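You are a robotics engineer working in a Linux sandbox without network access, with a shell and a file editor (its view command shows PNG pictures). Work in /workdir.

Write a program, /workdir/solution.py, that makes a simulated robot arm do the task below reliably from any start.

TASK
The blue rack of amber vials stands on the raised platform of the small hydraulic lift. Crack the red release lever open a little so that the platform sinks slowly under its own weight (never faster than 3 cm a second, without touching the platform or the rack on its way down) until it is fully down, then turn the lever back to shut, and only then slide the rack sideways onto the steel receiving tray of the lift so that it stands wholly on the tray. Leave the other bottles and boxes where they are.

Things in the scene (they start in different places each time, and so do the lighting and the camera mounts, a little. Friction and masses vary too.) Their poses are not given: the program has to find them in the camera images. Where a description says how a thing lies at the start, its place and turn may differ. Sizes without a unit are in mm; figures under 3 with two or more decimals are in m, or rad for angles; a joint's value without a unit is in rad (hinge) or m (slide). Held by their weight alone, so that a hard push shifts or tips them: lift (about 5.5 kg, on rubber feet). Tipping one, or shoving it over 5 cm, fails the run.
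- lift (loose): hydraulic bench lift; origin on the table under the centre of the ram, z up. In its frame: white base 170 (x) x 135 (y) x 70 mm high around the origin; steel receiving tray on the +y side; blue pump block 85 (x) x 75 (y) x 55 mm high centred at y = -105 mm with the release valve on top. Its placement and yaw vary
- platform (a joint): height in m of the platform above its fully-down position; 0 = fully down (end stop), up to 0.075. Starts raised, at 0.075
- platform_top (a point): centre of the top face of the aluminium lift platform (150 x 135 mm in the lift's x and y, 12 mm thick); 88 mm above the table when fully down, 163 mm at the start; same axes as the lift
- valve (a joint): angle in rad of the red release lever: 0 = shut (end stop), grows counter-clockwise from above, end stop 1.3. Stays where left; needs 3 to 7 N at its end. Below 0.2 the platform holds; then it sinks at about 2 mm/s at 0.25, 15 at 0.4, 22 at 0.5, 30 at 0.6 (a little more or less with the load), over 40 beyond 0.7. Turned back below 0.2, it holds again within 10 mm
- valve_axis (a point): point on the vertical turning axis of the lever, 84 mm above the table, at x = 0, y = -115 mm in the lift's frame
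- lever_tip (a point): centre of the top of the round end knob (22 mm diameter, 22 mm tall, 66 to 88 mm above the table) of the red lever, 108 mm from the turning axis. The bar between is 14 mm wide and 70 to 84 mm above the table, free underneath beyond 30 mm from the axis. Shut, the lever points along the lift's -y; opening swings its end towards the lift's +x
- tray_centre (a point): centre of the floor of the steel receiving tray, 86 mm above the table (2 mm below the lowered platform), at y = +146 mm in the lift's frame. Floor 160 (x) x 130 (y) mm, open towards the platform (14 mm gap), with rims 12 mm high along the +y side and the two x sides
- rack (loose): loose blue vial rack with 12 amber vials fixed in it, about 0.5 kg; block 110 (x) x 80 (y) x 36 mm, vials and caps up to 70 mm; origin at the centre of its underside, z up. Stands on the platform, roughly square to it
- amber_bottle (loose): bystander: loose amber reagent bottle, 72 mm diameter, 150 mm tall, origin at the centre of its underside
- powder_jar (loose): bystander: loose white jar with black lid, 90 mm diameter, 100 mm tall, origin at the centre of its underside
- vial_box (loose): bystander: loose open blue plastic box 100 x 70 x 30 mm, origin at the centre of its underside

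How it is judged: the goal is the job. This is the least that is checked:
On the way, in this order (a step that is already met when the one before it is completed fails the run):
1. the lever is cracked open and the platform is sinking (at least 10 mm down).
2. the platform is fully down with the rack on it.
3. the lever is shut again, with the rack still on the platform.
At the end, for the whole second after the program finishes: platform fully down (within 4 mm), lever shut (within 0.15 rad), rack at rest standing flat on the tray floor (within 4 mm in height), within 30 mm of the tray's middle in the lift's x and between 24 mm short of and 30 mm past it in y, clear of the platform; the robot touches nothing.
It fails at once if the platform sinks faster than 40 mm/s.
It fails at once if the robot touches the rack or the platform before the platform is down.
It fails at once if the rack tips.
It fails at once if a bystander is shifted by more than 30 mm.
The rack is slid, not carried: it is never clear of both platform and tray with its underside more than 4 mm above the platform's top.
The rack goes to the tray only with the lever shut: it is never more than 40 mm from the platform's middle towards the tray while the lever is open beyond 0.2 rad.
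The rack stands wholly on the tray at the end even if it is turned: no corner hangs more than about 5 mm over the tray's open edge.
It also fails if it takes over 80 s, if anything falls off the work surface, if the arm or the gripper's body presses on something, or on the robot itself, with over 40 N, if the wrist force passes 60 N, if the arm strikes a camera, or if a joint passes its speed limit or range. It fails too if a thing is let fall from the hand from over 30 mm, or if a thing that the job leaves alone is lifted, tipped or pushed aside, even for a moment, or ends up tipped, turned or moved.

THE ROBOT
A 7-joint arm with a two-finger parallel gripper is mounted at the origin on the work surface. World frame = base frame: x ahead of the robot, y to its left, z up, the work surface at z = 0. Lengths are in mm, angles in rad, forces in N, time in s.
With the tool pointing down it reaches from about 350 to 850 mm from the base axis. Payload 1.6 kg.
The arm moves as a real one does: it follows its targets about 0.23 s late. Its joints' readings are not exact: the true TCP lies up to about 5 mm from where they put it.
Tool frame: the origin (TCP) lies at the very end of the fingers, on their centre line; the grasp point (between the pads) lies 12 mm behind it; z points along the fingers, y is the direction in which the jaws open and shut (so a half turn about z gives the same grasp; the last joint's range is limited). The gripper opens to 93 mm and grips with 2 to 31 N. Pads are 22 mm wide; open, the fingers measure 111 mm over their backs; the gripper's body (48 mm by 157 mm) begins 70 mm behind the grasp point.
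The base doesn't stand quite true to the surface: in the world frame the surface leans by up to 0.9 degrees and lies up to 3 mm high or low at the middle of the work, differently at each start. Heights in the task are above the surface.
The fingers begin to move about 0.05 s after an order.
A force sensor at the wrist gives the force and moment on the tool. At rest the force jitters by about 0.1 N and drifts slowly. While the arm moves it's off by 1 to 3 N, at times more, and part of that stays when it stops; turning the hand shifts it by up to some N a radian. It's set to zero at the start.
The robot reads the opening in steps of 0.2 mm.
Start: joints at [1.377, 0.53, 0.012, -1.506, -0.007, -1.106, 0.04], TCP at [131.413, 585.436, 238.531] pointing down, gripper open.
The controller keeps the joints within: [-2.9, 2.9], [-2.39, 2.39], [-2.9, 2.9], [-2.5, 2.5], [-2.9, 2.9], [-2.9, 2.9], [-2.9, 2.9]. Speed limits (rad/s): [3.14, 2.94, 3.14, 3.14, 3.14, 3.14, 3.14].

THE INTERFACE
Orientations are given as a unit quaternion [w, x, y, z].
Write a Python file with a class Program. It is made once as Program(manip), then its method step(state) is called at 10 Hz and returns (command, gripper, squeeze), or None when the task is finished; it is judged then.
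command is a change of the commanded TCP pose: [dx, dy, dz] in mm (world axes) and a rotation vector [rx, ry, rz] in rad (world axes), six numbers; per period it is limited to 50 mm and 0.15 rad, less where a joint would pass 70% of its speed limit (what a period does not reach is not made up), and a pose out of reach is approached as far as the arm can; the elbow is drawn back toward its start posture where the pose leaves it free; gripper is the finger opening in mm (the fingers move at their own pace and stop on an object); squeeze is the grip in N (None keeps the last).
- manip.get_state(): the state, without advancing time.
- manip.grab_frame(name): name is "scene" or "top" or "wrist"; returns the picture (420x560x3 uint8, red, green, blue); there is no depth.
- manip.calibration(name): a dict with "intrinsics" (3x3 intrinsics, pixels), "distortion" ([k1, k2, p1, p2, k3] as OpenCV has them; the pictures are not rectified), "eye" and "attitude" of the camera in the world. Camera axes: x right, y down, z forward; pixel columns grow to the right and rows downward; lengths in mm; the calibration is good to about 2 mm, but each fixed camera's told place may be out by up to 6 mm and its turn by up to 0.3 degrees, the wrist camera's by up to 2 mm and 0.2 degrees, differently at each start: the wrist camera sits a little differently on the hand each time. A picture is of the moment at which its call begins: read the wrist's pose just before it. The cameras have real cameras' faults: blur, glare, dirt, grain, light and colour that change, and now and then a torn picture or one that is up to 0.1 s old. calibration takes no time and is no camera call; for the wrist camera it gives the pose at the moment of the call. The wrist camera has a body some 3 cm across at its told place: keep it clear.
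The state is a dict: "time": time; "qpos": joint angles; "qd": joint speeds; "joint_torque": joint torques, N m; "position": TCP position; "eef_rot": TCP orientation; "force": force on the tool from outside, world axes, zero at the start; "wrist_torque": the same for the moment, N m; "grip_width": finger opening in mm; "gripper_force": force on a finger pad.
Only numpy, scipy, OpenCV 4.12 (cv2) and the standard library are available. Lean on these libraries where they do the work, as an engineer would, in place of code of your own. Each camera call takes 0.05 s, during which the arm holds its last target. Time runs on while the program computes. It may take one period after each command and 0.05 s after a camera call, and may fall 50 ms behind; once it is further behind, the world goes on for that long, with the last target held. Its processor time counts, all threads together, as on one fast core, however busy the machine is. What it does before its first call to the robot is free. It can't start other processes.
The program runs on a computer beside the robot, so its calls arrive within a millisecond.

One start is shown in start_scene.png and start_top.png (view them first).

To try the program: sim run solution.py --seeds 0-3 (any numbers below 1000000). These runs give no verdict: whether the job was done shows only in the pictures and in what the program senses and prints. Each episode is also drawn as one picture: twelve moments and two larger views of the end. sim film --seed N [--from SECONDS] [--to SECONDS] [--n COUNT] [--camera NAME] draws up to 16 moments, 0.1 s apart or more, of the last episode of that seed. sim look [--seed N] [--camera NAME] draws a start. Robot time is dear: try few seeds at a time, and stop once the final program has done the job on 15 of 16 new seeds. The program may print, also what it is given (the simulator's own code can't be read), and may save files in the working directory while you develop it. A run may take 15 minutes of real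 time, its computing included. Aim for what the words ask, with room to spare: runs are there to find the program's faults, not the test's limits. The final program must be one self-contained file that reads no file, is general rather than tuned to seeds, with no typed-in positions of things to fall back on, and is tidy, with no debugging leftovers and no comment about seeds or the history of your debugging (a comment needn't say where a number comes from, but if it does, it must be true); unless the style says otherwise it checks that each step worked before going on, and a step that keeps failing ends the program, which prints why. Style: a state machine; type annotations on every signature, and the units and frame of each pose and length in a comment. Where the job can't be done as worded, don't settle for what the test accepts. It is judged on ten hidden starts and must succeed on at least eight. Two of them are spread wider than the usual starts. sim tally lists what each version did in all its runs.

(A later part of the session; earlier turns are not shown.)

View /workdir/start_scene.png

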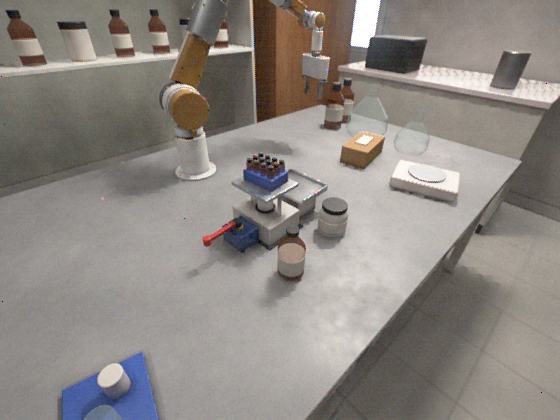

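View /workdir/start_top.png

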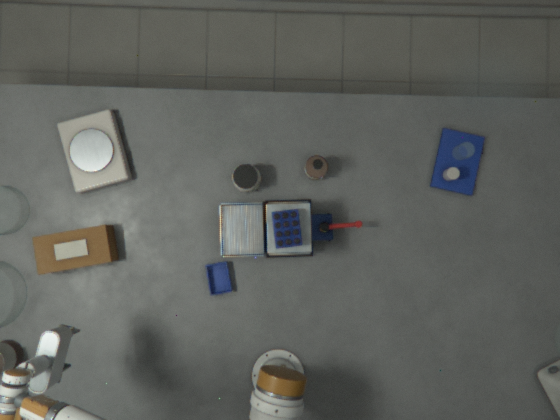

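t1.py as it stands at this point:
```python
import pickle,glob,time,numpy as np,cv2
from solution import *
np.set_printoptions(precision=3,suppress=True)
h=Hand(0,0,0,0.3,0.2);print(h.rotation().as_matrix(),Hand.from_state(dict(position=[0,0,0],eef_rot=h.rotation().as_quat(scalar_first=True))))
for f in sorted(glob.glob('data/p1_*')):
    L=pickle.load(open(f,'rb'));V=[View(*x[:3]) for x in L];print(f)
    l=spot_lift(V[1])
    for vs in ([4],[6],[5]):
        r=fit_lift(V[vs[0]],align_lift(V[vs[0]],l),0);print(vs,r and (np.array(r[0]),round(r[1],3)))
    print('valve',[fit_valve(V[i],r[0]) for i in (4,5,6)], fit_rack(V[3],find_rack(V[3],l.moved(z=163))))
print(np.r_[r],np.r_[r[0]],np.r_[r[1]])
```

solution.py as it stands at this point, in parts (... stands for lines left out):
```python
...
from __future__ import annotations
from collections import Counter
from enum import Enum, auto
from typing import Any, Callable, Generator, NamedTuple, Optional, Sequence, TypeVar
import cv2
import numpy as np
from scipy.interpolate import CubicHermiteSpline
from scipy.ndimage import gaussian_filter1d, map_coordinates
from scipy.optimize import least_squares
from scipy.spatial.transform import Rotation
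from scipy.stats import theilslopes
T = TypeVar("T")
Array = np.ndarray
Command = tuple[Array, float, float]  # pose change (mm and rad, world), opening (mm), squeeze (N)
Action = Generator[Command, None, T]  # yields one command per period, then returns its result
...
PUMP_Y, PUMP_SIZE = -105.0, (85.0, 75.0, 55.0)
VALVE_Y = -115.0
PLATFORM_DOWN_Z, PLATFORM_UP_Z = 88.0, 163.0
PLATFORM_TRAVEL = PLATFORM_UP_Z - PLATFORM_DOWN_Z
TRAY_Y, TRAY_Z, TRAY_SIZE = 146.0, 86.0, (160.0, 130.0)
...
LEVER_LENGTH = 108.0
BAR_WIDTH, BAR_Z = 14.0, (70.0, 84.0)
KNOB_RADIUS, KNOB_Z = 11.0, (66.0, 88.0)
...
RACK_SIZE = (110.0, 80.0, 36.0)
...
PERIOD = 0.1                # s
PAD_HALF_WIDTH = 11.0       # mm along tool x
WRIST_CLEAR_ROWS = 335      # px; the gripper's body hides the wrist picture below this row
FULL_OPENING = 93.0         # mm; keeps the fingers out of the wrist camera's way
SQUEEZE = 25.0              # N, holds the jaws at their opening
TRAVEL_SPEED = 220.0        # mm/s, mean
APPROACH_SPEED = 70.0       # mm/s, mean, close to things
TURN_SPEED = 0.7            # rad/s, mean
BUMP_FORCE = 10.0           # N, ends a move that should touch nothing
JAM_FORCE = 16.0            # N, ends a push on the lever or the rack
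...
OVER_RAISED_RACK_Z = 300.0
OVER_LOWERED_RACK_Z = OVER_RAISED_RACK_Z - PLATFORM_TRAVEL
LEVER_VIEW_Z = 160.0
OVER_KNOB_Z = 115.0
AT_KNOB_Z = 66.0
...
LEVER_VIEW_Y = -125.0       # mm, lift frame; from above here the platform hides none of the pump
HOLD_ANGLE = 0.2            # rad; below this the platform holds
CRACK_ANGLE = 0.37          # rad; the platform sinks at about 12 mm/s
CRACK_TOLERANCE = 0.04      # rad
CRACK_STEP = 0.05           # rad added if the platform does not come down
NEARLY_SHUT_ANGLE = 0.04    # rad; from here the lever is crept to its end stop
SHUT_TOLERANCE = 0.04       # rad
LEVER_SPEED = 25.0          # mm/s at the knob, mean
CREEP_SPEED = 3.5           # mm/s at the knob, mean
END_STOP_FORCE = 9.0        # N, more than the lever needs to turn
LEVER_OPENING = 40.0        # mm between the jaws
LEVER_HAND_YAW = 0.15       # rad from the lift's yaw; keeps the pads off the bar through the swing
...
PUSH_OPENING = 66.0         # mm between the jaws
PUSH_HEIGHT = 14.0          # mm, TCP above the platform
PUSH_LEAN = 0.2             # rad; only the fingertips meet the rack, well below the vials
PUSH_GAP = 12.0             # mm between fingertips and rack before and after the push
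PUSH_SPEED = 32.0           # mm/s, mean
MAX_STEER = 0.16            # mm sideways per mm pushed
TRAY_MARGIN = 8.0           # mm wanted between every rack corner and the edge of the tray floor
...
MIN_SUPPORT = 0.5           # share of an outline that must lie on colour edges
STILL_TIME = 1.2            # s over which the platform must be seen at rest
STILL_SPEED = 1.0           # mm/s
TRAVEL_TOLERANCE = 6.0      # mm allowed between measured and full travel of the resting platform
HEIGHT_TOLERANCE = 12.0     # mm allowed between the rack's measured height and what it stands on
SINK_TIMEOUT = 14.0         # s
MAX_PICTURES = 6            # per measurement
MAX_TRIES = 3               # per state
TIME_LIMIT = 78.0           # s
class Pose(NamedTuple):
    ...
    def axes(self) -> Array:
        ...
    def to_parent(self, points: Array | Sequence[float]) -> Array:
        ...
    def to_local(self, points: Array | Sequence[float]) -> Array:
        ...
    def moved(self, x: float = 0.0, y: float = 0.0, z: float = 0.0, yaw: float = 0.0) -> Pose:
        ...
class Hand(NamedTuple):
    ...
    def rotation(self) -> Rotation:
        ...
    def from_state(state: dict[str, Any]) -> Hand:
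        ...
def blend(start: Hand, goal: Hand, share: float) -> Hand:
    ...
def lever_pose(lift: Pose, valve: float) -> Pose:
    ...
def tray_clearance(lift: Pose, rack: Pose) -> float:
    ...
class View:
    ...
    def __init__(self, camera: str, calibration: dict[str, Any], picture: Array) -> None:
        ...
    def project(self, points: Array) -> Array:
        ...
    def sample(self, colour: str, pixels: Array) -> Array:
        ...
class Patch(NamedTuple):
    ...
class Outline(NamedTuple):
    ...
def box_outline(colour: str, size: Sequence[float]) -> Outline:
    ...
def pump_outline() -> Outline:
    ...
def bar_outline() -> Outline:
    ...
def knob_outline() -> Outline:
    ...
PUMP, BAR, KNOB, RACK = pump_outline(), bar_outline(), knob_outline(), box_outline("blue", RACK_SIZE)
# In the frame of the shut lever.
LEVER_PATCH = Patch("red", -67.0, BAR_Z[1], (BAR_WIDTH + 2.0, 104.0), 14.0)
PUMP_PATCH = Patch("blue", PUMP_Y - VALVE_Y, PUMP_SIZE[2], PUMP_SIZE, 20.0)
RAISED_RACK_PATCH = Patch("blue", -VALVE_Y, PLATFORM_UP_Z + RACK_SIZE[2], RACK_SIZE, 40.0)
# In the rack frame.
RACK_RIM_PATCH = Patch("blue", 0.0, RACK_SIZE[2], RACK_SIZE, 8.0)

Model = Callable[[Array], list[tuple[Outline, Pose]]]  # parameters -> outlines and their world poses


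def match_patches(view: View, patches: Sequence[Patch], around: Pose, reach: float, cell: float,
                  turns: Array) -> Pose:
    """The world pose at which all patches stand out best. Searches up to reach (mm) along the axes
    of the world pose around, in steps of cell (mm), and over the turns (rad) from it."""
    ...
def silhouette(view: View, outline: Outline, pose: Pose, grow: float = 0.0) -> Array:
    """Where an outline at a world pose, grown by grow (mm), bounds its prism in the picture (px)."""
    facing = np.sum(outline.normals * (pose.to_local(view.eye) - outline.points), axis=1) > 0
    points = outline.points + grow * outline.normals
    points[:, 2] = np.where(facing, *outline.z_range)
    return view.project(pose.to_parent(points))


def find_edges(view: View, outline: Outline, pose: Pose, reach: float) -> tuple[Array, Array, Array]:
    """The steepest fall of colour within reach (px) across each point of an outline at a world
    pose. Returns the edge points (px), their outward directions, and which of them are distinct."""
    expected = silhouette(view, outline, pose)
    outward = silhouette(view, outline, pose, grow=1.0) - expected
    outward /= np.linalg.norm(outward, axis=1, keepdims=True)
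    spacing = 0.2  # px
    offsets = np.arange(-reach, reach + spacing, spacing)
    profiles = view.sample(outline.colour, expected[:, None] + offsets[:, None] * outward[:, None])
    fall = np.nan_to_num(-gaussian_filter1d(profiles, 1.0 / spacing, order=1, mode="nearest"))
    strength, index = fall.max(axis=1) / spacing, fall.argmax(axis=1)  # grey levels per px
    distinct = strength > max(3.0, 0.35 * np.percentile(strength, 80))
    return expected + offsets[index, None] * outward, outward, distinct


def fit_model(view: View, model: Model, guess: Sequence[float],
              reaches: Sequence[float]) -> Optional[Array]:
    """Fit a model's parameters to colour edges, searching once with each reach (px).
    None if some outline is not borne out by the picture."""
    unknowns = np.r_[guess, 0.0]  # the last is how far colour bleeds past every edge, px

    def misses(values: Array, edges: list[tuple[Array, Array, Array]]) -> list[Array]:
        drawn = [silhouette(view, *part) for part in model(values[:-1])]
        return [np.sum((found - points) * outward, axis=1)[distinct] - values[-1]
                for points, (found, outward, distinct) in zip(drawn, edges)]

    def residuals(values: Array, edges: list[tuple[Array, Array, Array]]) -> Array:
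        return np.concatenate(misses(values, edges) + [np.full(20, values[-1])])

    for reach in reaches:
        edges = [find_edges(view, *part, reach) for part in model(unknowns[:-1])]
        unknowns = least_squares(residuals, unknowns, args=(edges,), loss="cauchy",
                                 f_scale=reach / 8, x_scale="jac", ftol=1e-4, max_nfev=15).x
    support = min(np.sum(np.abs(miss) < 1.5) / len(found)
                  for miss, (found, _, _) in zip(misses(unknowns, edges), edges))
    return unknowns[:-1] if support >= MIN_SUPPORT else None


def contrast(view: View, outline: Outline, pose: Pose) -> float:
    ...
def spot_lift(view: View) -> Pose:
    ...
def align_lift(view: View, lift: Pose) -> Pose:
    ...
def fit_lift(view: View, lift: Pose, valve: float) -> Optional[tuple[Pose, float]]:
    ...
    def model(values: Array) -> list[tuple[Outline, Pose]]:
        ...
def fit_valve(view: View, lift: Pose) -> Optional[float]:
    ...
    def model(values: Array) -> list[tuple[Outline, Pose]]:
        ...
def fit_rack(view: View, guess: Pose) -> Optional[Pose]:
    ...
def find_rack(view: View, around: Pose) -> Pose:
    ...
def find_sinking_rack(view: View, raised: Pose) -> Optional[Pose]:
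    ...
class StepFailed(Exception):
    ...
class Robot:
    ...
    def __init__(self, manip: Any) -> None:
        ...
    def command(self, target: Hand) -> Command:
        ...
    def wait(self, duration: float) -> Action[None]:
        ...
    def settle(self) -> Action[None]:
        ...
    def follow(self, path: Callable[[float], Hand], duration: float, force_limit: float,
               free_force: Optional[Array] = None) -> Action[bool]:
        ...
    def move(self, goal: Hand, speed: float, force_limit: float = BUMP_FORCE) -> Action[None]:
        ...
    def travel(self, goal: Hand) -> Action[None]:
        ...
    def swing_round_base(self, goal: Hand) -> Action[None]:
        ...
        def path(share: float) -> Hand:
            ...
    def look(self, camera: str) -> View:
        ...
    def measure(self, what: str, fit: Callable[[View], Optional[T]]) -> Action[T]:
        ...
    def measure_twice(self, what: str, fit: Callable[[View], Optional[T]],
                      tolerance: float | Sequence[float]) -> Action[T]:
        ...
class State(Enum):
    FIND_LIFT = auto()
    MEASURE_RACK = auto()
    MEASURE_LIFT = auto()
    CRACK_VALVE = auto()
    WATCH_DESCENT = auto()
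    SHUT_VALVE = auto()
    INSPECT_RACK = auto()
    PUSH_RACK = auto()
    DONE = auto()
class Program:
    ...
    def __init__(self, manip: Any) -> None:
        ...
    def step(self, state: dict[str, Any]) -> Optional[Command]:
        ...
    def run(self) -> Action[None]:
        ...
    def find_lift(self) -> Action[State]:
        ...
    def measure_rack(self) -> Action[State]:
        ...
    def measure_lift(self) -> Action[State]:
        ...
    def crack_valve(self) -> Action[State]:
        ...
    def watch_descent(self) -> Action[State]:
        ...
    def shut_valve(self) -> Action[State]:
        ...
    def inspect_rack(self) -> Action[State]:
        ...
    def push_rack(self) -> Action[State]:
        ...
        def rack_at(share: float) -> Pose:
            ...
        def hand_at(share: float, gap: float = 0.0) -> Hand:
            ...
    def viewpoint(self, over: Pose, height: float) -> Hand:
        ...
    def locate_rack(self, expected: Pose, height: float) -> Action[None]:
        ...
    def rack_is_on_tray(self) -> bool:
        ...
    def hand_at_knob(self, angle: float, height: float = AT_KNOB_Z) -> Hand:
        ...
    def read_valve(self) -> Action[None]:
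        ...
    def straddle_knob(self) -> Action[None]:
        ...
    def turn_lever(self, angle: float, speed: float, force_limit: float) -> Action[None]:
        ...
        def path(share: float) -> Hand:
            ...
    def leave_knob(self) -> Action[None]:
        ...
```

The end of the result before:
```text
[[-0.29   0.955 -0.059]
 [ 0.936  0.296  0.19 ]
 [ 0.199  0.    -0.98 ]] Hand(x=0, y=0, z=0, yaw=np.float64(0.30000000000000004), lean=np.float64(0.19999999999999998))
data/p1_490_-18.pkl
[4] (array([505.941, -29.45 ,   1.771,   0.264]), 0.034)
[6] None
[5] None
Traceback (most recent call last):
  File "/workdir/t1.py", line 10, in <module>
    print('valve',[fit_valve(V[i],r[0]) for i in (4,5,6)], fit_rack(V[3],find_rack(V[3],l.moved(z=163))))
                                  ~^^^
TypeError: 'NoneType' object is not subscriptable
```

```bash
cd /workdir; cat > t3.py <<'E'
import pickle,glob,time,numpy as np,cv2
import solution as S
from solution import *
np.set_printoptions(precision=2,suppress=True,linewidth=220)
S.MIN_SUPPORT=0
for f in sorted(glob.glob('data/p1_*')):
    L=pickle.load(open(f,'rb'));V=[View(*x[:3]) for x in L];print(f)
    l,va=align_lift(V[4],spot_lift(V[1])),0
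    for i in (4,5,6):
        l,va=fit_lift(V[i],l,va);print(i,np.array(l[:3]),round(l.yaw,4),round(va,4))
        for p in [(PUMP,l.moved(y=-105)),(BAR,lever_pose(l,va)),(KNOB,lever_pose(l,va))]:
            e,o,d=find_edges(V[i],*p,7);m=np.sum((e-silhouette(V[i],*p))*o,1);m[~d]=np.nan
            print('  ',m[::3])
E
python3 t3.py
```

```text
data/p1_490_-18.pkl
4 [505.94 -29.45   1.77] 0.2642 0.0343
   [-0.6 -0.2 -0.6 -0.2 -0.4 -0.6 -0.8 -0.8 -0.4 -0.4  nan -0.6 -0.4 -0.4 -0.4 -0.4 -0.4 -0.4 -0.4 -0.4 -1.  -0.8 -0.8 -0.4 -0.4 -0.4 -0.6 -0.6]
   [-0.2 -0.2 -0.2 -0.2 -0.2 -0.2 -0.4  0.  -0.2 -0.2 -0.2 -0.2 -0.4 -0.4]
   [-1.4  0.   0.2  0.4  0.4  0.6  0.2  0. ]
5 [505.32 -29.84  -0.56] 0.2642 0.0334
   [-0.4 -0.4 -0.2 -0.2 -0.6 -0.4 -0.6 -0.6 -0.2 -0.2  nan -0.6 -0.4 -0.6 -0.4 -0.4 -0.4 -0.6 -0.4 -0.6 -0.8 -0.6 -0.4 -0.2 -0.4 -0.4 -0.6 -0.2]
   [-0.4 -0.4 -0.6 -0.4 -0.6 -0.6 -0.4 -0.4 -0.6 -0.4 -0.4 -0.4 -0.4 -0.4]
   [-1.4  0.6  1.6  2.2  2.4  2.2  1.6  0.4]
6 [505.03 -29.99  -0.8 ] 0.2649 0.0325
   [-0.4 -0.2 -0.6 -0.4 -0.6 -1.  -1.  -0.8 -0.4 -0.4  nan -0.6 -0.4 -0.2 -0.4 -0.6 -0.4 -0.4 -0.4 -0.4 -1.2 -0.6 -0.6  nan  0.2 -0.4 -0.6 -1. ]
   [-0.2 -0.4 -0.4 -0.4 -0.6 -0.6 -0.8 -0.4 -0.2 -0.4 -0.4 -0.6 -0.8 -0.6]
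   [-1.2  0.8  2.4  3.2  3.4  3.   2.2  0.6]
data/p1_493_66.pkl
4 [499.34  62.78  -0.17] -0.2521 0.0537
   [-1.  -0.4 -0.6 -0.6 -0.8 -0.4 -0.8 -0.8 -0.6 -0.6 -0.8 -0.6 -0.8 -0.8 -0.8 -0.8 -0.6 -0.4 -0.8 -0.8 -1.  -1.  -0.4 -0.6 -0.8 -0.6 -0.4 -1. ]
   [-0.2 -0.4 -0.2 -0.4 -0.4 -0.4 -0.6 -0.6 -0.4 -0.4 -0.4 -0.4 -0.4 -0.4]
   [-1.2 -0.2 -0.2  0.2  0.2  0.   0.  -0.2]
5 [498.97  61.21  -3.05] -0.2534 0.0504
   [-0.6 -0.6 -0.6 -0.2 -0.4 -0.6 -0.4 -0.8 -0.4 -0.4 -0.4 -0.4 -0.4 -0.4 -0.4 -0.2 -0.8 -0.8 -0.6 -0.6 -0.8 -0.8 -0.8 -0.6 -0.4 -0.6 -0.6 -0.2]
   [ 0.4 -0.4 -0.2 -0.6 -0.6 -0.4 -0.8 -1.  -0.6 -0.6 -0.4 -0.4 -0.6 -0.2]
   [-2.   0.2  0.8  1.2  1.6  1.6  1.2  0.4]
6 [498.    58.94  -3.91] -0.252 0.052
   [-1.4 -0.2 -0.2 -0.2 -0.6  0.  -0.6 -0.6 -0.8  nan  nan  nan -0.4 -0.4 -0.2 -0.2 -0.6 -0.2 -0.4  0.  -5.4 -5.6  nan  nan  nan  nan -6.  -5.8]
   [ 0.2 -0.2 -0.2 -0.4 -0.6 -0.4 -0.6 -0.8 -0.6 -0.8 -0.4 -0.8 -0.6 -0.4]
   [ 0.4  0.  -0.2 -0.4 -0.4 -0.2  0.   0.2]
data/p1_587_-65.pkl
4 [595.77 -71.79   0.6 ] -0.2933 0.0727
   [-0.6 -0.2 -0.2 -0.2 -0.2 -0.2 -0.4 -0.2 -0.2  0.  -0.6 -0.2  0.   0.   0.  -0.4 -0.4 -0.4 -0.4 -0.4 -0.4 -0.2 -0.2 -0.6 -0.6  0.  -0.2 -0.2]
   [ 1.   1.   0.2  0.   0.   0.  -0.2  0.4  0.4  0.4  0.   0.  -0.2 -0.4]
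   [-1.   0.6  1.   1.2  1.2  1.   0.6  0. ]
5 [595.91 -72.11   0.61] -0.2958 0.0712
   [-0.6 -0.2  0.  -0.2 -0.4 -0.2 -0.2 -0.2  0.   0.  -0.6  0.   0.2  0.  -0.2 -0.2 -0.6 -0.6 -0.6 -0.6 -0.4 -0.2 -0.2 -0.2  0.   0.2 -0.4 -0.4]
   [ 1.   1.   0.8 -0.2 -0.2 -0.2 -0.4  0.   0.2  0.2  0.  -0.2 -0.2 -0.2]
   [-2.   0.6  1.8  2.6  2.8  2.6  1.6  0.2]
6 [594.6  -74.76   0.03] -0.2916 0.0682
   [-1.4 -0.4  0.  -0.2  0.   0.   0.   0.4  0.2  nan  nan  nan  nan  0.2  0.2  0.  -0.2 -0.4 -0.2 -0.2 -5.8 -5.8  nan  nan  nan  nan -5.6 -5.6]
   [ 1.   1.   1.  -0.2 -0.4 -0.4 -0.6  0.4  0.2  0.   0.  -0.4 -0.2 -0.2]
   [ 0.2  0.2  0.   0.  -0.2  0.   0.   0. ]
```

```bash
cd /workdir; python3 - <<'E'
s=open('solution.py').read()
a=s.index("    support = min(");b=s.index("    return unknowns[:-1] if")
s=s[:a]+'''    hits = np.sum(np.abs(misses(unknowns, edges)) < 1.5)
    support = hits / sum(len(found) for found, _, _ in edges)
'''+s[b:]
a=s.index("    def misses(");b=s.index("    for reach in reaches")
s=s[:a]+'''    def misses(values: Array, edges: list[Edges]) -> Array:
        drawn = [silhouette(view, *part) for part in model(values[:-1])]
        return np.concatenate([np.sum((found - points) * outward, axis=1)[distinct] - values[-1]
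                               for points, (found, outward, distinct) in zip(drawn, edges)])

    def residuals(values: Array, edges: list[Edges]) -> Array:
        return np.r_[misses(values, edges), np.full(20, values[-1])]  # the bleed should be small

'''+s[b:]
s=s.replace("reach: float) -> tuple[Array, Array, Array]:","reach: float) -> Edges:")
s=s.replace('''across each point of an outline at a world
    pose. Returns the edge points (px), their outward directions, and which of them are distinct."""''','''across an outline at a world pose."""''')
s=s.replace("Model = Callable","Edges = tuple[Array, Array, Array]  # edge points (px), outward directions, which are distinct\nModel = Callable")
s=s.replace("None if some outline is not borne out by the picture.","None if the picture does not bear the model out.")
open('solution.py','w').write(s)
E
python3 t1.py && cat solution.py dbg_tail.py > dbg.py && sim run dbg.py --seeds 0-1
```

```text
[[-0.29   0.955 -0.059]
 [ 0.936  0.296  0.19 ]
 [ 0.199  0.    -0.98 ]] Hand(x=0, y=0, z=0, yaw=np.float64(0.30000000000000004), lean=np.float64(0.19999999999999998))
data/p1_490_-18.pkl
[4] (array([505.941, -29.45 ,   1.771,   0.264]), 0.034)
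[6] (array([504.999, -30.021,  -0.725,   0.265]), 0.033)
[5] (array([505.331, -29.856,  -0.568,   0.264]), 0.033)
valve [0.030714014673730076, 0.03348966173978484, 0.032784584240666485] Pose(x=np.float64(513.2841246234053), y=np.float64(-32.63402522564636), z=np.float64(161.61197589003982), yaw=np.float64(0.14755281695062586))
data/p1_493_66.pkl
[4] (array([499.343,  62.778,  -0.172,  -0.252]), 0.054)
[6] (array([497.902,  58.868,  -4.123,  -0.251]), 0.051)
[5] (array([498.982,  61.195,  -3.118,  -0.254]), 0.05)
valve [0.060091375228157946, 0.0582130262174399, 0.05726840804362562] Pose(x=np.float64(487.2788608318721), y=np.float64(50.6846277725942), z=np.float64(161.2098840077466), yaw=np.float64(-0.2136597872883705))
data/p1_587_-65.pkl
[4] (array([595.77 , -71.794,   0.599,  -0.293]), 0.073)
[6] (array([594.698, -74.789,   0.061,  -0.293]), 0.069)
[5] (array([595.912, -72.094,   0.536,  -0.296]), 0.071)
valve [0.07215503533636751, 0.07866225666282872, 0.07883859768712469] Pose(x=np.float64(591.2976680358448), y=np.float64(-61.33817690759599), z=np.float64(163.50198101270075), yaw=np.float64(-0.20521454999558655))
[595.912 -72.094   0.536  -0.296   0.071] [595.912 -72.094   0.536  -0.296] [0.071]
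seed 0: ran (50.18 s, 0.07 s of it while the program computed)
  peaks (forces smoothed over 0.04 s; joint_speed as a share of its limit): {'wrist_N': 9.09, 'joint_speed': 0.2}
  printed:
    4.7 end FIND_LIFT peakF 1.8 lift [591.989 -67.329   0.     -0.244] rack 
    7.8 end MEASURE_RACK peakF 0.6 lift [591.989 -67.329   0.     -0.244] rack (array([ -2.094,   5.898, 163.752]), 0.04)
       t=12.0 valve 0.074 jaws 0.074 w 92.9 F [ 0.192 -0.123 -0.191] q7 -1.74
    12.0 end MEASURE_LIFT peakF 1.6 lift [595.956 -72.227   0.665  -0.298] rack (array([ -7.636,   9.296, 163.087]), 0.094)
       t=13.7 valve 0.079 jaws 0.074 w 40.1 F [-0.231  0.059 -0.023] q7 -1.87
       t=17.4 valve 0.370 jaws 0.453 w 40.1 F [-3.486 -2.405 -1.163] q7 -1.84
    18.7 end CRACK_VALVE peakF 6.7 lift [595.956 -72.227   0.665  -0.298] rack (array([ -7.636,   9.296, 163.087]), 0.094)
    24.6 end WATCH_DESCENT peakF 1.5 lift [595.956 -72.227   0.665  -0.298] rack (array([-7.254, 10.176, 88.033]), 0.094)
       drops 21.4:52.4 21.7:55.5 22.0:58.6 22.3:61.8 22.6:64.8 22.9:67.8 23.2:71.3 23.5:74.3 23.8:75.2 24.1:75.2 24.4:75.1
       t=27.5 valve 0.375 jaws 0.370 w 40.1 F [-0.114  0.311 -0.055] q7 -1.84
       t=31.3 valve 0.065 jaws -0.044 w 40.1 F [ 5.057 -4.889 -1.147] q7 -1.88
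       t=33.3 valve 0.023 jaws -0.083 w 40.1 F [ 4.696 -5.91  -0.849] q7 -1.89
    34.6 end SHUT_VALVE peakF 8.7 lift [595.956 -72.227   0.665  -0.298] rack (array([-7.254, 10.176, 88.033]), 0.094)
    37.3 end INSPECT_RACK peakF 1.3 lift [595.956 -72.227   0.665  -0.298] rack (array([-7.538,  9.868, 88.107]), 0.093)
    Done: lever at 0.02 rad, rack 75 mm lower and (-0, -1) mm from the tray's middle
    48.9 end PUSH_RACK peakF 2.7 lift [595.956 -72.227   0.665  -0.298] rack (array([ -0.471, 145.251,  88.336]), 0.006)
seed 1: ran (53.48 s, 0.08 s of it while the program computed)
  peaks (forces smoothed over 0.04 s; joint_speed as a share of its limit): {'wrist_N': 9.88, 'joint_speed': 0.28}
  printed:
    4.4 end FIND_LIFT peakF 1.7 lift [490.135 -22.504   0.      0.314] rack 
    7.6 end MEASURE_RACK peakF 0.8 lift [490.135 -22.504   0.      0.314] rack (array([ 19.085, -15.045, 162.283]), -0.165)
       t=11.8 valve 0.034 jaws 0.034 w 92.9 F [ 0.318  0.14  -0.225] q7 -2.22
    11.8 end MEASURE_LIFT peakF 1.7 lift [505.402 -29.77   -0.734   0.263] rack (array([  6.975,  -3.065, 163.017]), -0.114)
       t=13.5 valve 0.033 jaws 0.034 w 40.1 F [0.244 0.177 0.167] q7 -2.35
       t=17.4 valve 0.351 jaws 0.453 w 40.1 F [-1.147 -3.915  0.208] q7 -2.29
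    18.7 end CRACK_VALVE peakF 7.8 lift [505.402 -29.77   -0.734   0.263] rack (array([  6.975,  -3.065, 163.017]), -0.114)
    26.3 end WATCH_DESCENT peakF 1.6 lift [505.402 -29.77   -0.734   0.263] rack (array([ 6.967, -3.002, 89.303]), -0.113)
       drops 21.3:41.6 21.6:44.0 21.9:46.4 22.2:48.9 22.5:51.5 22.8:54.0 23.1:56.4 23.4:59.1 23.7:61.2 24.0:63.7 24.3:66.3 24.6:69.0 24.9:71.4 25.2:73.7 25.5:73.8 25.8:73.8 26.1:73.7
       t=29.2 valve 0.353 jaws 0.351 w 40.1 F [0.331 0.571 0.021] q7 -2.30
       t=33.0 valve 0.052 jaws -0.044 w 40.1 F [ 7.626 -2.624 -1.315] q7 -2.36
       t=35.0 valve 0.014 jaws -0.083 w 40.1 F [ 7.613 -2.821 -0.934] q7 -2.37
    36.3 end SHUT_VALVE peakF 10.0 lift [505.402 -29.77   -0.734   0.263] rack (array([ 6.967, -3.002, 89.303]), -0.113)
    38.9 end INSPECT_RACK peakF 1.4 lift [505.402 -29.77   -0.734   0.263] rack (array([ 6.302, -2.95 , 88.206]), -0.114)
    Done: lever at 0.01 rad, rack 76 mm lower and (-1, -1) mm from the tray's middle
    52.2 end PUSH_RACK peakF 2.8 lift [505.402 -29.77   -0.734   0.263] rack (array([ -0.59 , 145.267,  86.828]), 0.002)
seed 0 drawn, picture: /workdir/pics/film_6_0.png
seed 1 drawn, picture: /workdir/pics/film_6_1.png
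2 run
```

View /workdir/pics/film_6_0.png

```bash
cd /workdir; cat > t4.py <<'E'
import pickle,sys,numpy as np,cv2
from solution import *
np.set_printoptions(precision=1,suppress=True,linewidth=220)
log,tr,l,r=pickle.load(open(sys.argv[1],'rb'));l=Pose(*l)
for st,n,t in tr[::2]:
    if n in('SHUT_VALVE','PUSH_RACK','CRACK_VALVE') and st['position'][2]<112: print(n,'%.1f'%st['time'],l.to_local(t[:3]),l.to_local(st['position']),st['force']@l.axes())
idx=[i for i in range(len(log)) if log[i][0]=='wrist' and (i==len(log)-1 or log[i+1][3]['time']-log[i][3]['time']>0.5)][-12:]
im=[log[i][2][...,::-1] for i in idx]
cv2.imwrite('m.png',np.vstack([np.hstack(im[i*3:i*3+3]) for i in range(4)]))
E
python3 t4.py data/r_596_-72.pkl
```

View /workdir/m.png

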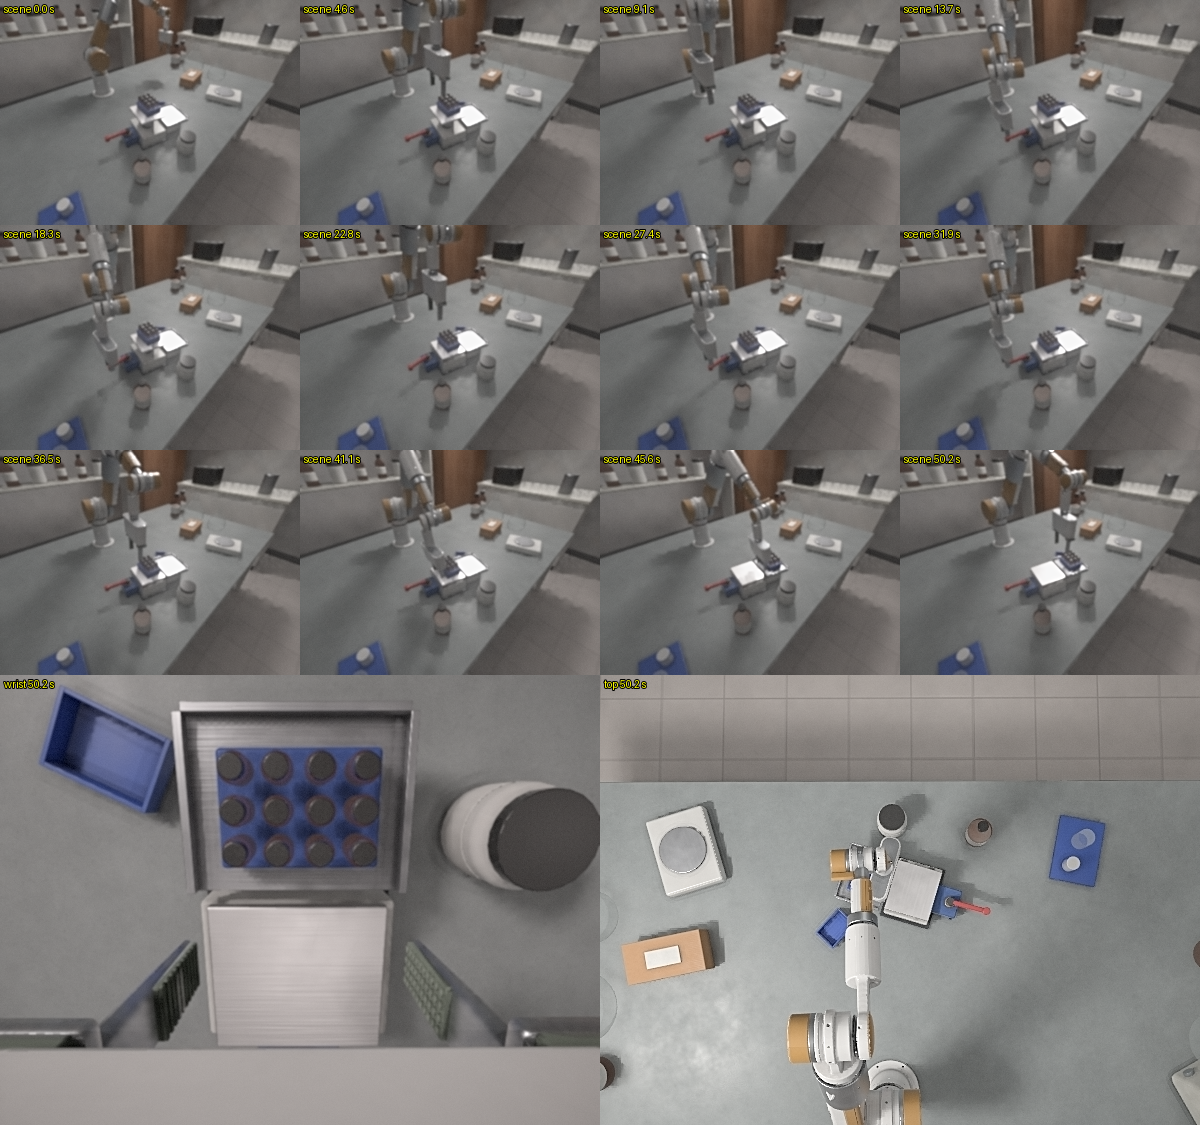

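```text
CRACK_VALVE 14.2 [   8.  -222.7   78.7] [   8.1 -222.4  102.9] [-0.4  0.3  0.4]
CRACK_VALVE 14.4 [   8.  -222.7   67.7] [   7.9 -222.4   87.7] [ 0.1 -0.4  0.2]
CRACK_VALVE 14.6 [   8.  -222.7   66. ] [   7.7 -222.4   74.1] [-0.1 -0.2 -0.1]
CRACK_VALVE 14.8 [   8.  -222.7   66. ] [   7.8 -222.4   67.5] [-0.   0.1  0. ]
CRACK_VALVE 15.0 [   8.4 -222.7   66. ] [   8.2 -222.5   66.9] [-0.1  0.1 -0.1]
CRACK_VALVE 15.2 [  11.3 -222.4   66. ] [   8.1 -222.4   66.4] [-0.2  0.   0.2]
CRACK_VALVE 15.4 [  16.5 -221.7   66. ] [   9.  -222.2   66. ] [-0.  -0.2 -0. ]
CRACK_VALVE 15.6 [  22.9 -220.5   66. ] [  13.3 -222.2   66.2] [-0.1 -0.4  0.1]
CRACK_VALVE 15.8 [  29.9 -218.8   66. ] [  17.9 -221.7   66. ] [-3.3 -1.   2. ]
CRACK_VALVE 16.0 [  36.5 -216.6   66. ] [  24.2 -221.5   66.1] [-4.6 -3.7  1.3]
CRACK_VALVE 16.2 [  42.1 -214.5   66. ] [  31.1 -220.7   66.1] [-4.  -5.1  0.7]
CRACK_VALVE 16.4 [  45.9 -212.8   66. ] [  37.6 -217.9   65.9] [-3.1 -4.   0.1]
CRACK_VALVE 16.6 [  47.3 -212.1   66. ] [  43.2 -214.3   66. ] [-2.8 -3.4 -0.3]
CRACK_VALVE 16.8 [  47.3 -212.1   66. ] [  46.2 -212.4   66.1] [-2.9 -3.3 -0.5]
CRACK_VALVE 17.0 [  47.3 -212.1   66. ] [  47.  -211.9   66.1] [-2.7 -3.4 -1. ]
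CRACK_VALVE 17.2 [  47.3 -212.1   66. ] [  47.2 -211.8   66.2] [-2.6 -3.4 -1.2]
CRACK_VALVE 17.5 [  43.2 -213.9   66. ] [  47.3 -211.7   66.2] [-2.7 -3.2 -1.3]
CRACK_VALVE 17.7 [  39.1 -215.7   66. ] [  47.2 -211.5   66.1] [-0.5 -0.4 -0.2]
CRACK_VALVE 17.9 [  39.1 -215.7   72.2] [  42.5 -212.    66.3] [-0.1  0.4 -0.4]
CRACK_VALVE 18.1 [  39.1 -215.7   86.4] [  39.9 -214.6   68.6] [-0.   0.4 -0. ]
CRACK_VALVE 18.3 [  39.1 -215.7  102.3] [  38.4 -215.    78. ] [-0.1 -0.1 -0.2]
CRACK_VALVE 18.5 [  39.1 -215.7  113.3] [  39.2 -215.7   93.6] [ 0.1  0.1 -0.4]
SHUT_VALVE 27.9 [  39.1 -215.7   86.4] [  39.4 -215.5  109. ] [-0.2 -0.3  0.3]
SHUT_VALVE 28.1 [  39.1 -215.7   72.2] [  39.1 -215.4   95.5] [-0.   0.1  0.6]
SHUT_VALVE 28.3 [  39.1 -215.7   66. ] [  38.9 -215.4   80.3] [-0.7 -0.1 -0.2]
SHUT_VALVE 28.5 [  39.1 -215.7   66. ] [  38.8 -215.4   69.7] [-0.2 -0.4 -0.3]
SHUT_VALVE 28.7 [  39.1 -215.7   66. ] [  39.2 -215.4   67. ] [0.1 0.1 0.1]
SHUT_VALVE 28.9 [  37.6 -216.2   66. ] [  39.3 -215.4   66.7] [-0.2  0.1 -0.1]
SHUT_VALVE 29.1 [  33.8 -217.6   66. ] [  38.6 -215.5   66.1] [0.2 0.1 0.1]
SHUT_VALVE 29.3 [  28.1 -219.3   66. ] [  35.9 -215.6   65.4] [-0.   0.1 -0.1]
SHUT_VALVE 29.5 [  21.2 -220.9   66. ] [  31.5 -217.6   66.1] [ 0.1  0.3 -0.2]
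SHUT_VALVE 29.7 [  13.9 -222.1   66. ] [  27.6 -219.3   66.3] [ 6.  -0.8 -5.7]
SHUT_VALVE 29.9 [   6.9 -222.8   66. ] [  20.7 -222.1   66.5] [ 6.5 -2.  -5.2]
SHUT_VALVE 30.1 [   1. -223.   66.] [  14.  -223.7   67. ] [ 7.  -3.5 -3.8]
SHUT_VALVE 30.3 [  -3.1 -223.    66. ] [   7.7 -224.7   67.3] [ 6.9 -3.9 -2.7]
SHUT_VALVE 30.5 [  -4.7 -222.9   66. ] [   2.6 -225.2   67.5] [ 6.7 -4.7 -2.5]
SHUT_VALVE 30.7 [  -4.7 -222.9   66. ] [  -0.6 -225.4   67.6] [ 6.4 -4.7 -1.9]
SHUT_VALVE 30.9 [  -4.7 -222.9   66. ] [  -1.5 -225.6   67.6] [ 6.4 -4.2 -1.4]
SHUT_VALVE 31.1 [  -4.7 -222.9   66. ] [  -1.7 -225.6   67.6] [ 6.2 -3.6 -0.9]
SHUT_VALVE 31.4 [  -5.  -222.9   66. ] [  -1.7 -225.7   67.6] [ 6.3 -3.4 -1.3]
SHUT_VALVE 31.6 [  -5.7 -222.9   66. ] [  -1.8 -225.7   67.6] [ 6.1 -3.5 -0.8]
SHUT_VALVE 31.8 [  -6.6 -222.8   66. ] [  -2.2 -225.7   67.6] [ 6.4 -3.5 -0.9]
SHUT_VALVE 32.0 [  -7.6 -222.7   66. ] [  -3.  -225.9   67.6] [ 6.3 -4.  -1.2]
SHUT_VALVE 32.2 [  -8.4 -222.7   66. ] [  -4.  -226.    67.6] [ 6.3 -4.3 -1.2]
SHUT_VALVE 32.4 [  -8.9 -222.6   66. ] [  -5.  -226.1   67.6] [ 6.3 -4.6 -1.5]
SHUT_VALVE 32.6 [  -9.  -222.6   66. ] [  -5.7 -226.1   67.6] [ 6.3 -4.7 -1.4]
SHUT_VALVE 32.8 [  -9.  -222.6   66. ] [  -6.  -226.1   67.6] [ 6.3 -4.7 -1.3]
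SHUT_VALVE 33.0 [  -9.  -222.6   66. ] [  -6.1 -226.1   67.6] [ 6.2 -4.7 -1.4]
SHUT_VALVE 33.3 [  -7.2 -222.7   66. ] [  -6.1 -226.    67.6] [ 6.2 -4.3 -0.8]
SHUT_VALVE 33.5 [   0.7 -222.9   66. ] [  -6.1 -225.9   67.6] [ 5.7 -4.  -1.4]
SHUT_VALVE 33.7 [   2.5 -223.    67.7] [  -5.  -224.3   66.9] [-0.1  0.1  0.3]
SHUT_VALVE 33.9 [   2.5 -223.    78.7] [   0.7 -222.8   66.2] [ 0.2 -0.1  0.1]
SHUT_VALVE 34.1 [   2.5 -223.    94.6] [   1.5 -222.6   71.6] [-0.2  0.2 -0.1]
SHUT_VALVE 34.3 [   2.5 -223.   108.8] [   2.5 -222.7   85.9] [ 0.  -0.  -0.1]
SHUT_VALVE 34.5 [   2.5 -223.   115. ] [   2.8 -222.6  101.1] [-0.1  0.3  0.2]
PUSH_RACK 40.6 [ -1.8 -51.  102.1] [ -1.7 -52.3 104.6] [-0.   0.3 -0.1]
PUSH_RACK 40.8 [ -2.2 -46.9 102.1] [ -1.5 -52.3 102.8] [-0.3  0.2  0.1]
PUSH_RACK 41.0 [ -2.6 -42.8 102.1] [ -1.8 -49.7 102.5] [-0.2  0.2  0.1]
PUSH_RACK 41.2 [ -2.8 -40.9 102.1] [ -2.4 -45.  102.2] [0.  0.1 0.2]
PUSH_RACK 41.4 [ -3.1 -40.1 102.1] [ -2.7 -41.7 101.9] [ 0.2  0.3 -0.1]
PUSH_RACK 41.6 [ -3.9 -37.7 102.1] [ -2.9 -40.3 102. ] [-0.1  0.1 -0.1]
PUSH_RACK 41.8 [ -5.1 -33.8 102.1] [ -3.3 -38.9 102.1] [-0.1 -1.3 -0.6]
PUSH_RACK 42.0 [ -6.6 -28.7 102.1] [ -4.4 -35.9 102.2] [ 0.1 -1.2 -0.9]
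PUSH_RACK 42.2 [ -8.  -22.5 102.1] [ -5.7 -31.4 102.2] [ 0.5 -0.8 -0.5]
PUSH_RACK 42.4 [ -9.4 -15.2 102.1] [ -7.1 -25.9 102.3] [ 0.1 -1.3 -0.5]
PUSH_RACK 42.6 [-10.4  -7.2 102.1] [ -8.5 -19.2 102.3] [ 0.1 -1.4 -0.1]
PUSH_RACK 42.8 [-11.1   1.5 102.1] [ -9.7 -11.7 102.3] [ 0.5 -0.9  0. ]
PUSH_RACK 43.0 [-11.4  10.6 102.1] [-10.5  -3.4 102.4] [-0.  -1.4  0.7]
PUSH_RACK 43.2 [-11.2  20.1 102.1] [-11.    5.4 102.4] [-0.1 -1.7  1.6]
PUSH_RACK 43.4 [-10.6  29.6 102.1] [-11.3  14.7 102.4] [ 0.1 -1.8  1.2]
PUSH_RACK 43.6 [ -9.6  39.1 102.1] [-11.5  24.1 102.6] [-0.2 -1.7  2.1]
PUSH_RACK 43.8 [ -8.5  48.3 102.1] [-10.5  33.5 102.2] [ 0.  -1.2  1.2]
PUSH_RACK 44.0 [ -7.1  57.1 102.1] [ -9.2  42.7 102.1] [ 0.1 -1.2  0.2]
PUSH_RACK 44.2 [ -5.7  65.4 102.1] [ -7.8  52.  102.1] [ 0.4 -0.8 -0.3]
PUSH_RACK 44.4 [ -4.3  73.  102.1] [ -6.5  60.6 102.1] [-0.5 -0.5 -0.9]
PUSH_RACK 44.6 [ -3.   79.7 102.1] [ -4.9  68.5 102.4] [ 0.3 -1.7  0.2]
PUSH_RACK 44.8 [ -1.9  85.4 102.1] [ -3.6  75.8 102.4] [-0.4 -1.1  0.2]
PUSH_RACK 45.0 [ -1.   89.9 102.1] [ -2.4  82.1 102.4] [ 0.1 -1.4  1.2]
PUSH_RACK 45.2 [ -0.4  93.1 102.1] [ -1.3  87.3 102.4] [ 0.  -2.   1.7]
PUSH_RACK 45.4 [ -0.   94.8 102.1] [ -0.6  91.3 102.4] [-0.1 -1.8  1.7]
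PUSH_RACK 45.6 [  0.   95.  102.1] [ -0.1  93.9 102.3] [ 0.1 -1.9  1.9]
PUSH_RACK 45.8 [  0.   95.  102.1] [  0.   95.  102.3] [ 0.  -1.8  2.1]
PUSH_RACK 46.0 [  0.   94.1 102.1] [  0.1  95.2 102.3] [-0.  -1.7  1.9]
PUSH_RACK 46.2 [ -0.   89.  102.1] [  0.1  95.4 102.3] [ 0.2 -1.7  1.9]
PUSH_RACK 46.4 [  0.   83.9 102.1] [  0.   93.8 102. ] [-0.   0.8 -0.5]
PUSH_RACK 46.6 [ -0.   83.  107.3] [ -0.2  87.6 101.8] [ 0.4 -0.2  0.1]
PUSH_RACK 46.8 [ -0.  83. 141.] [ -0.3  84.1 103.4] [ 0.1 -0.1 -0.2]
```

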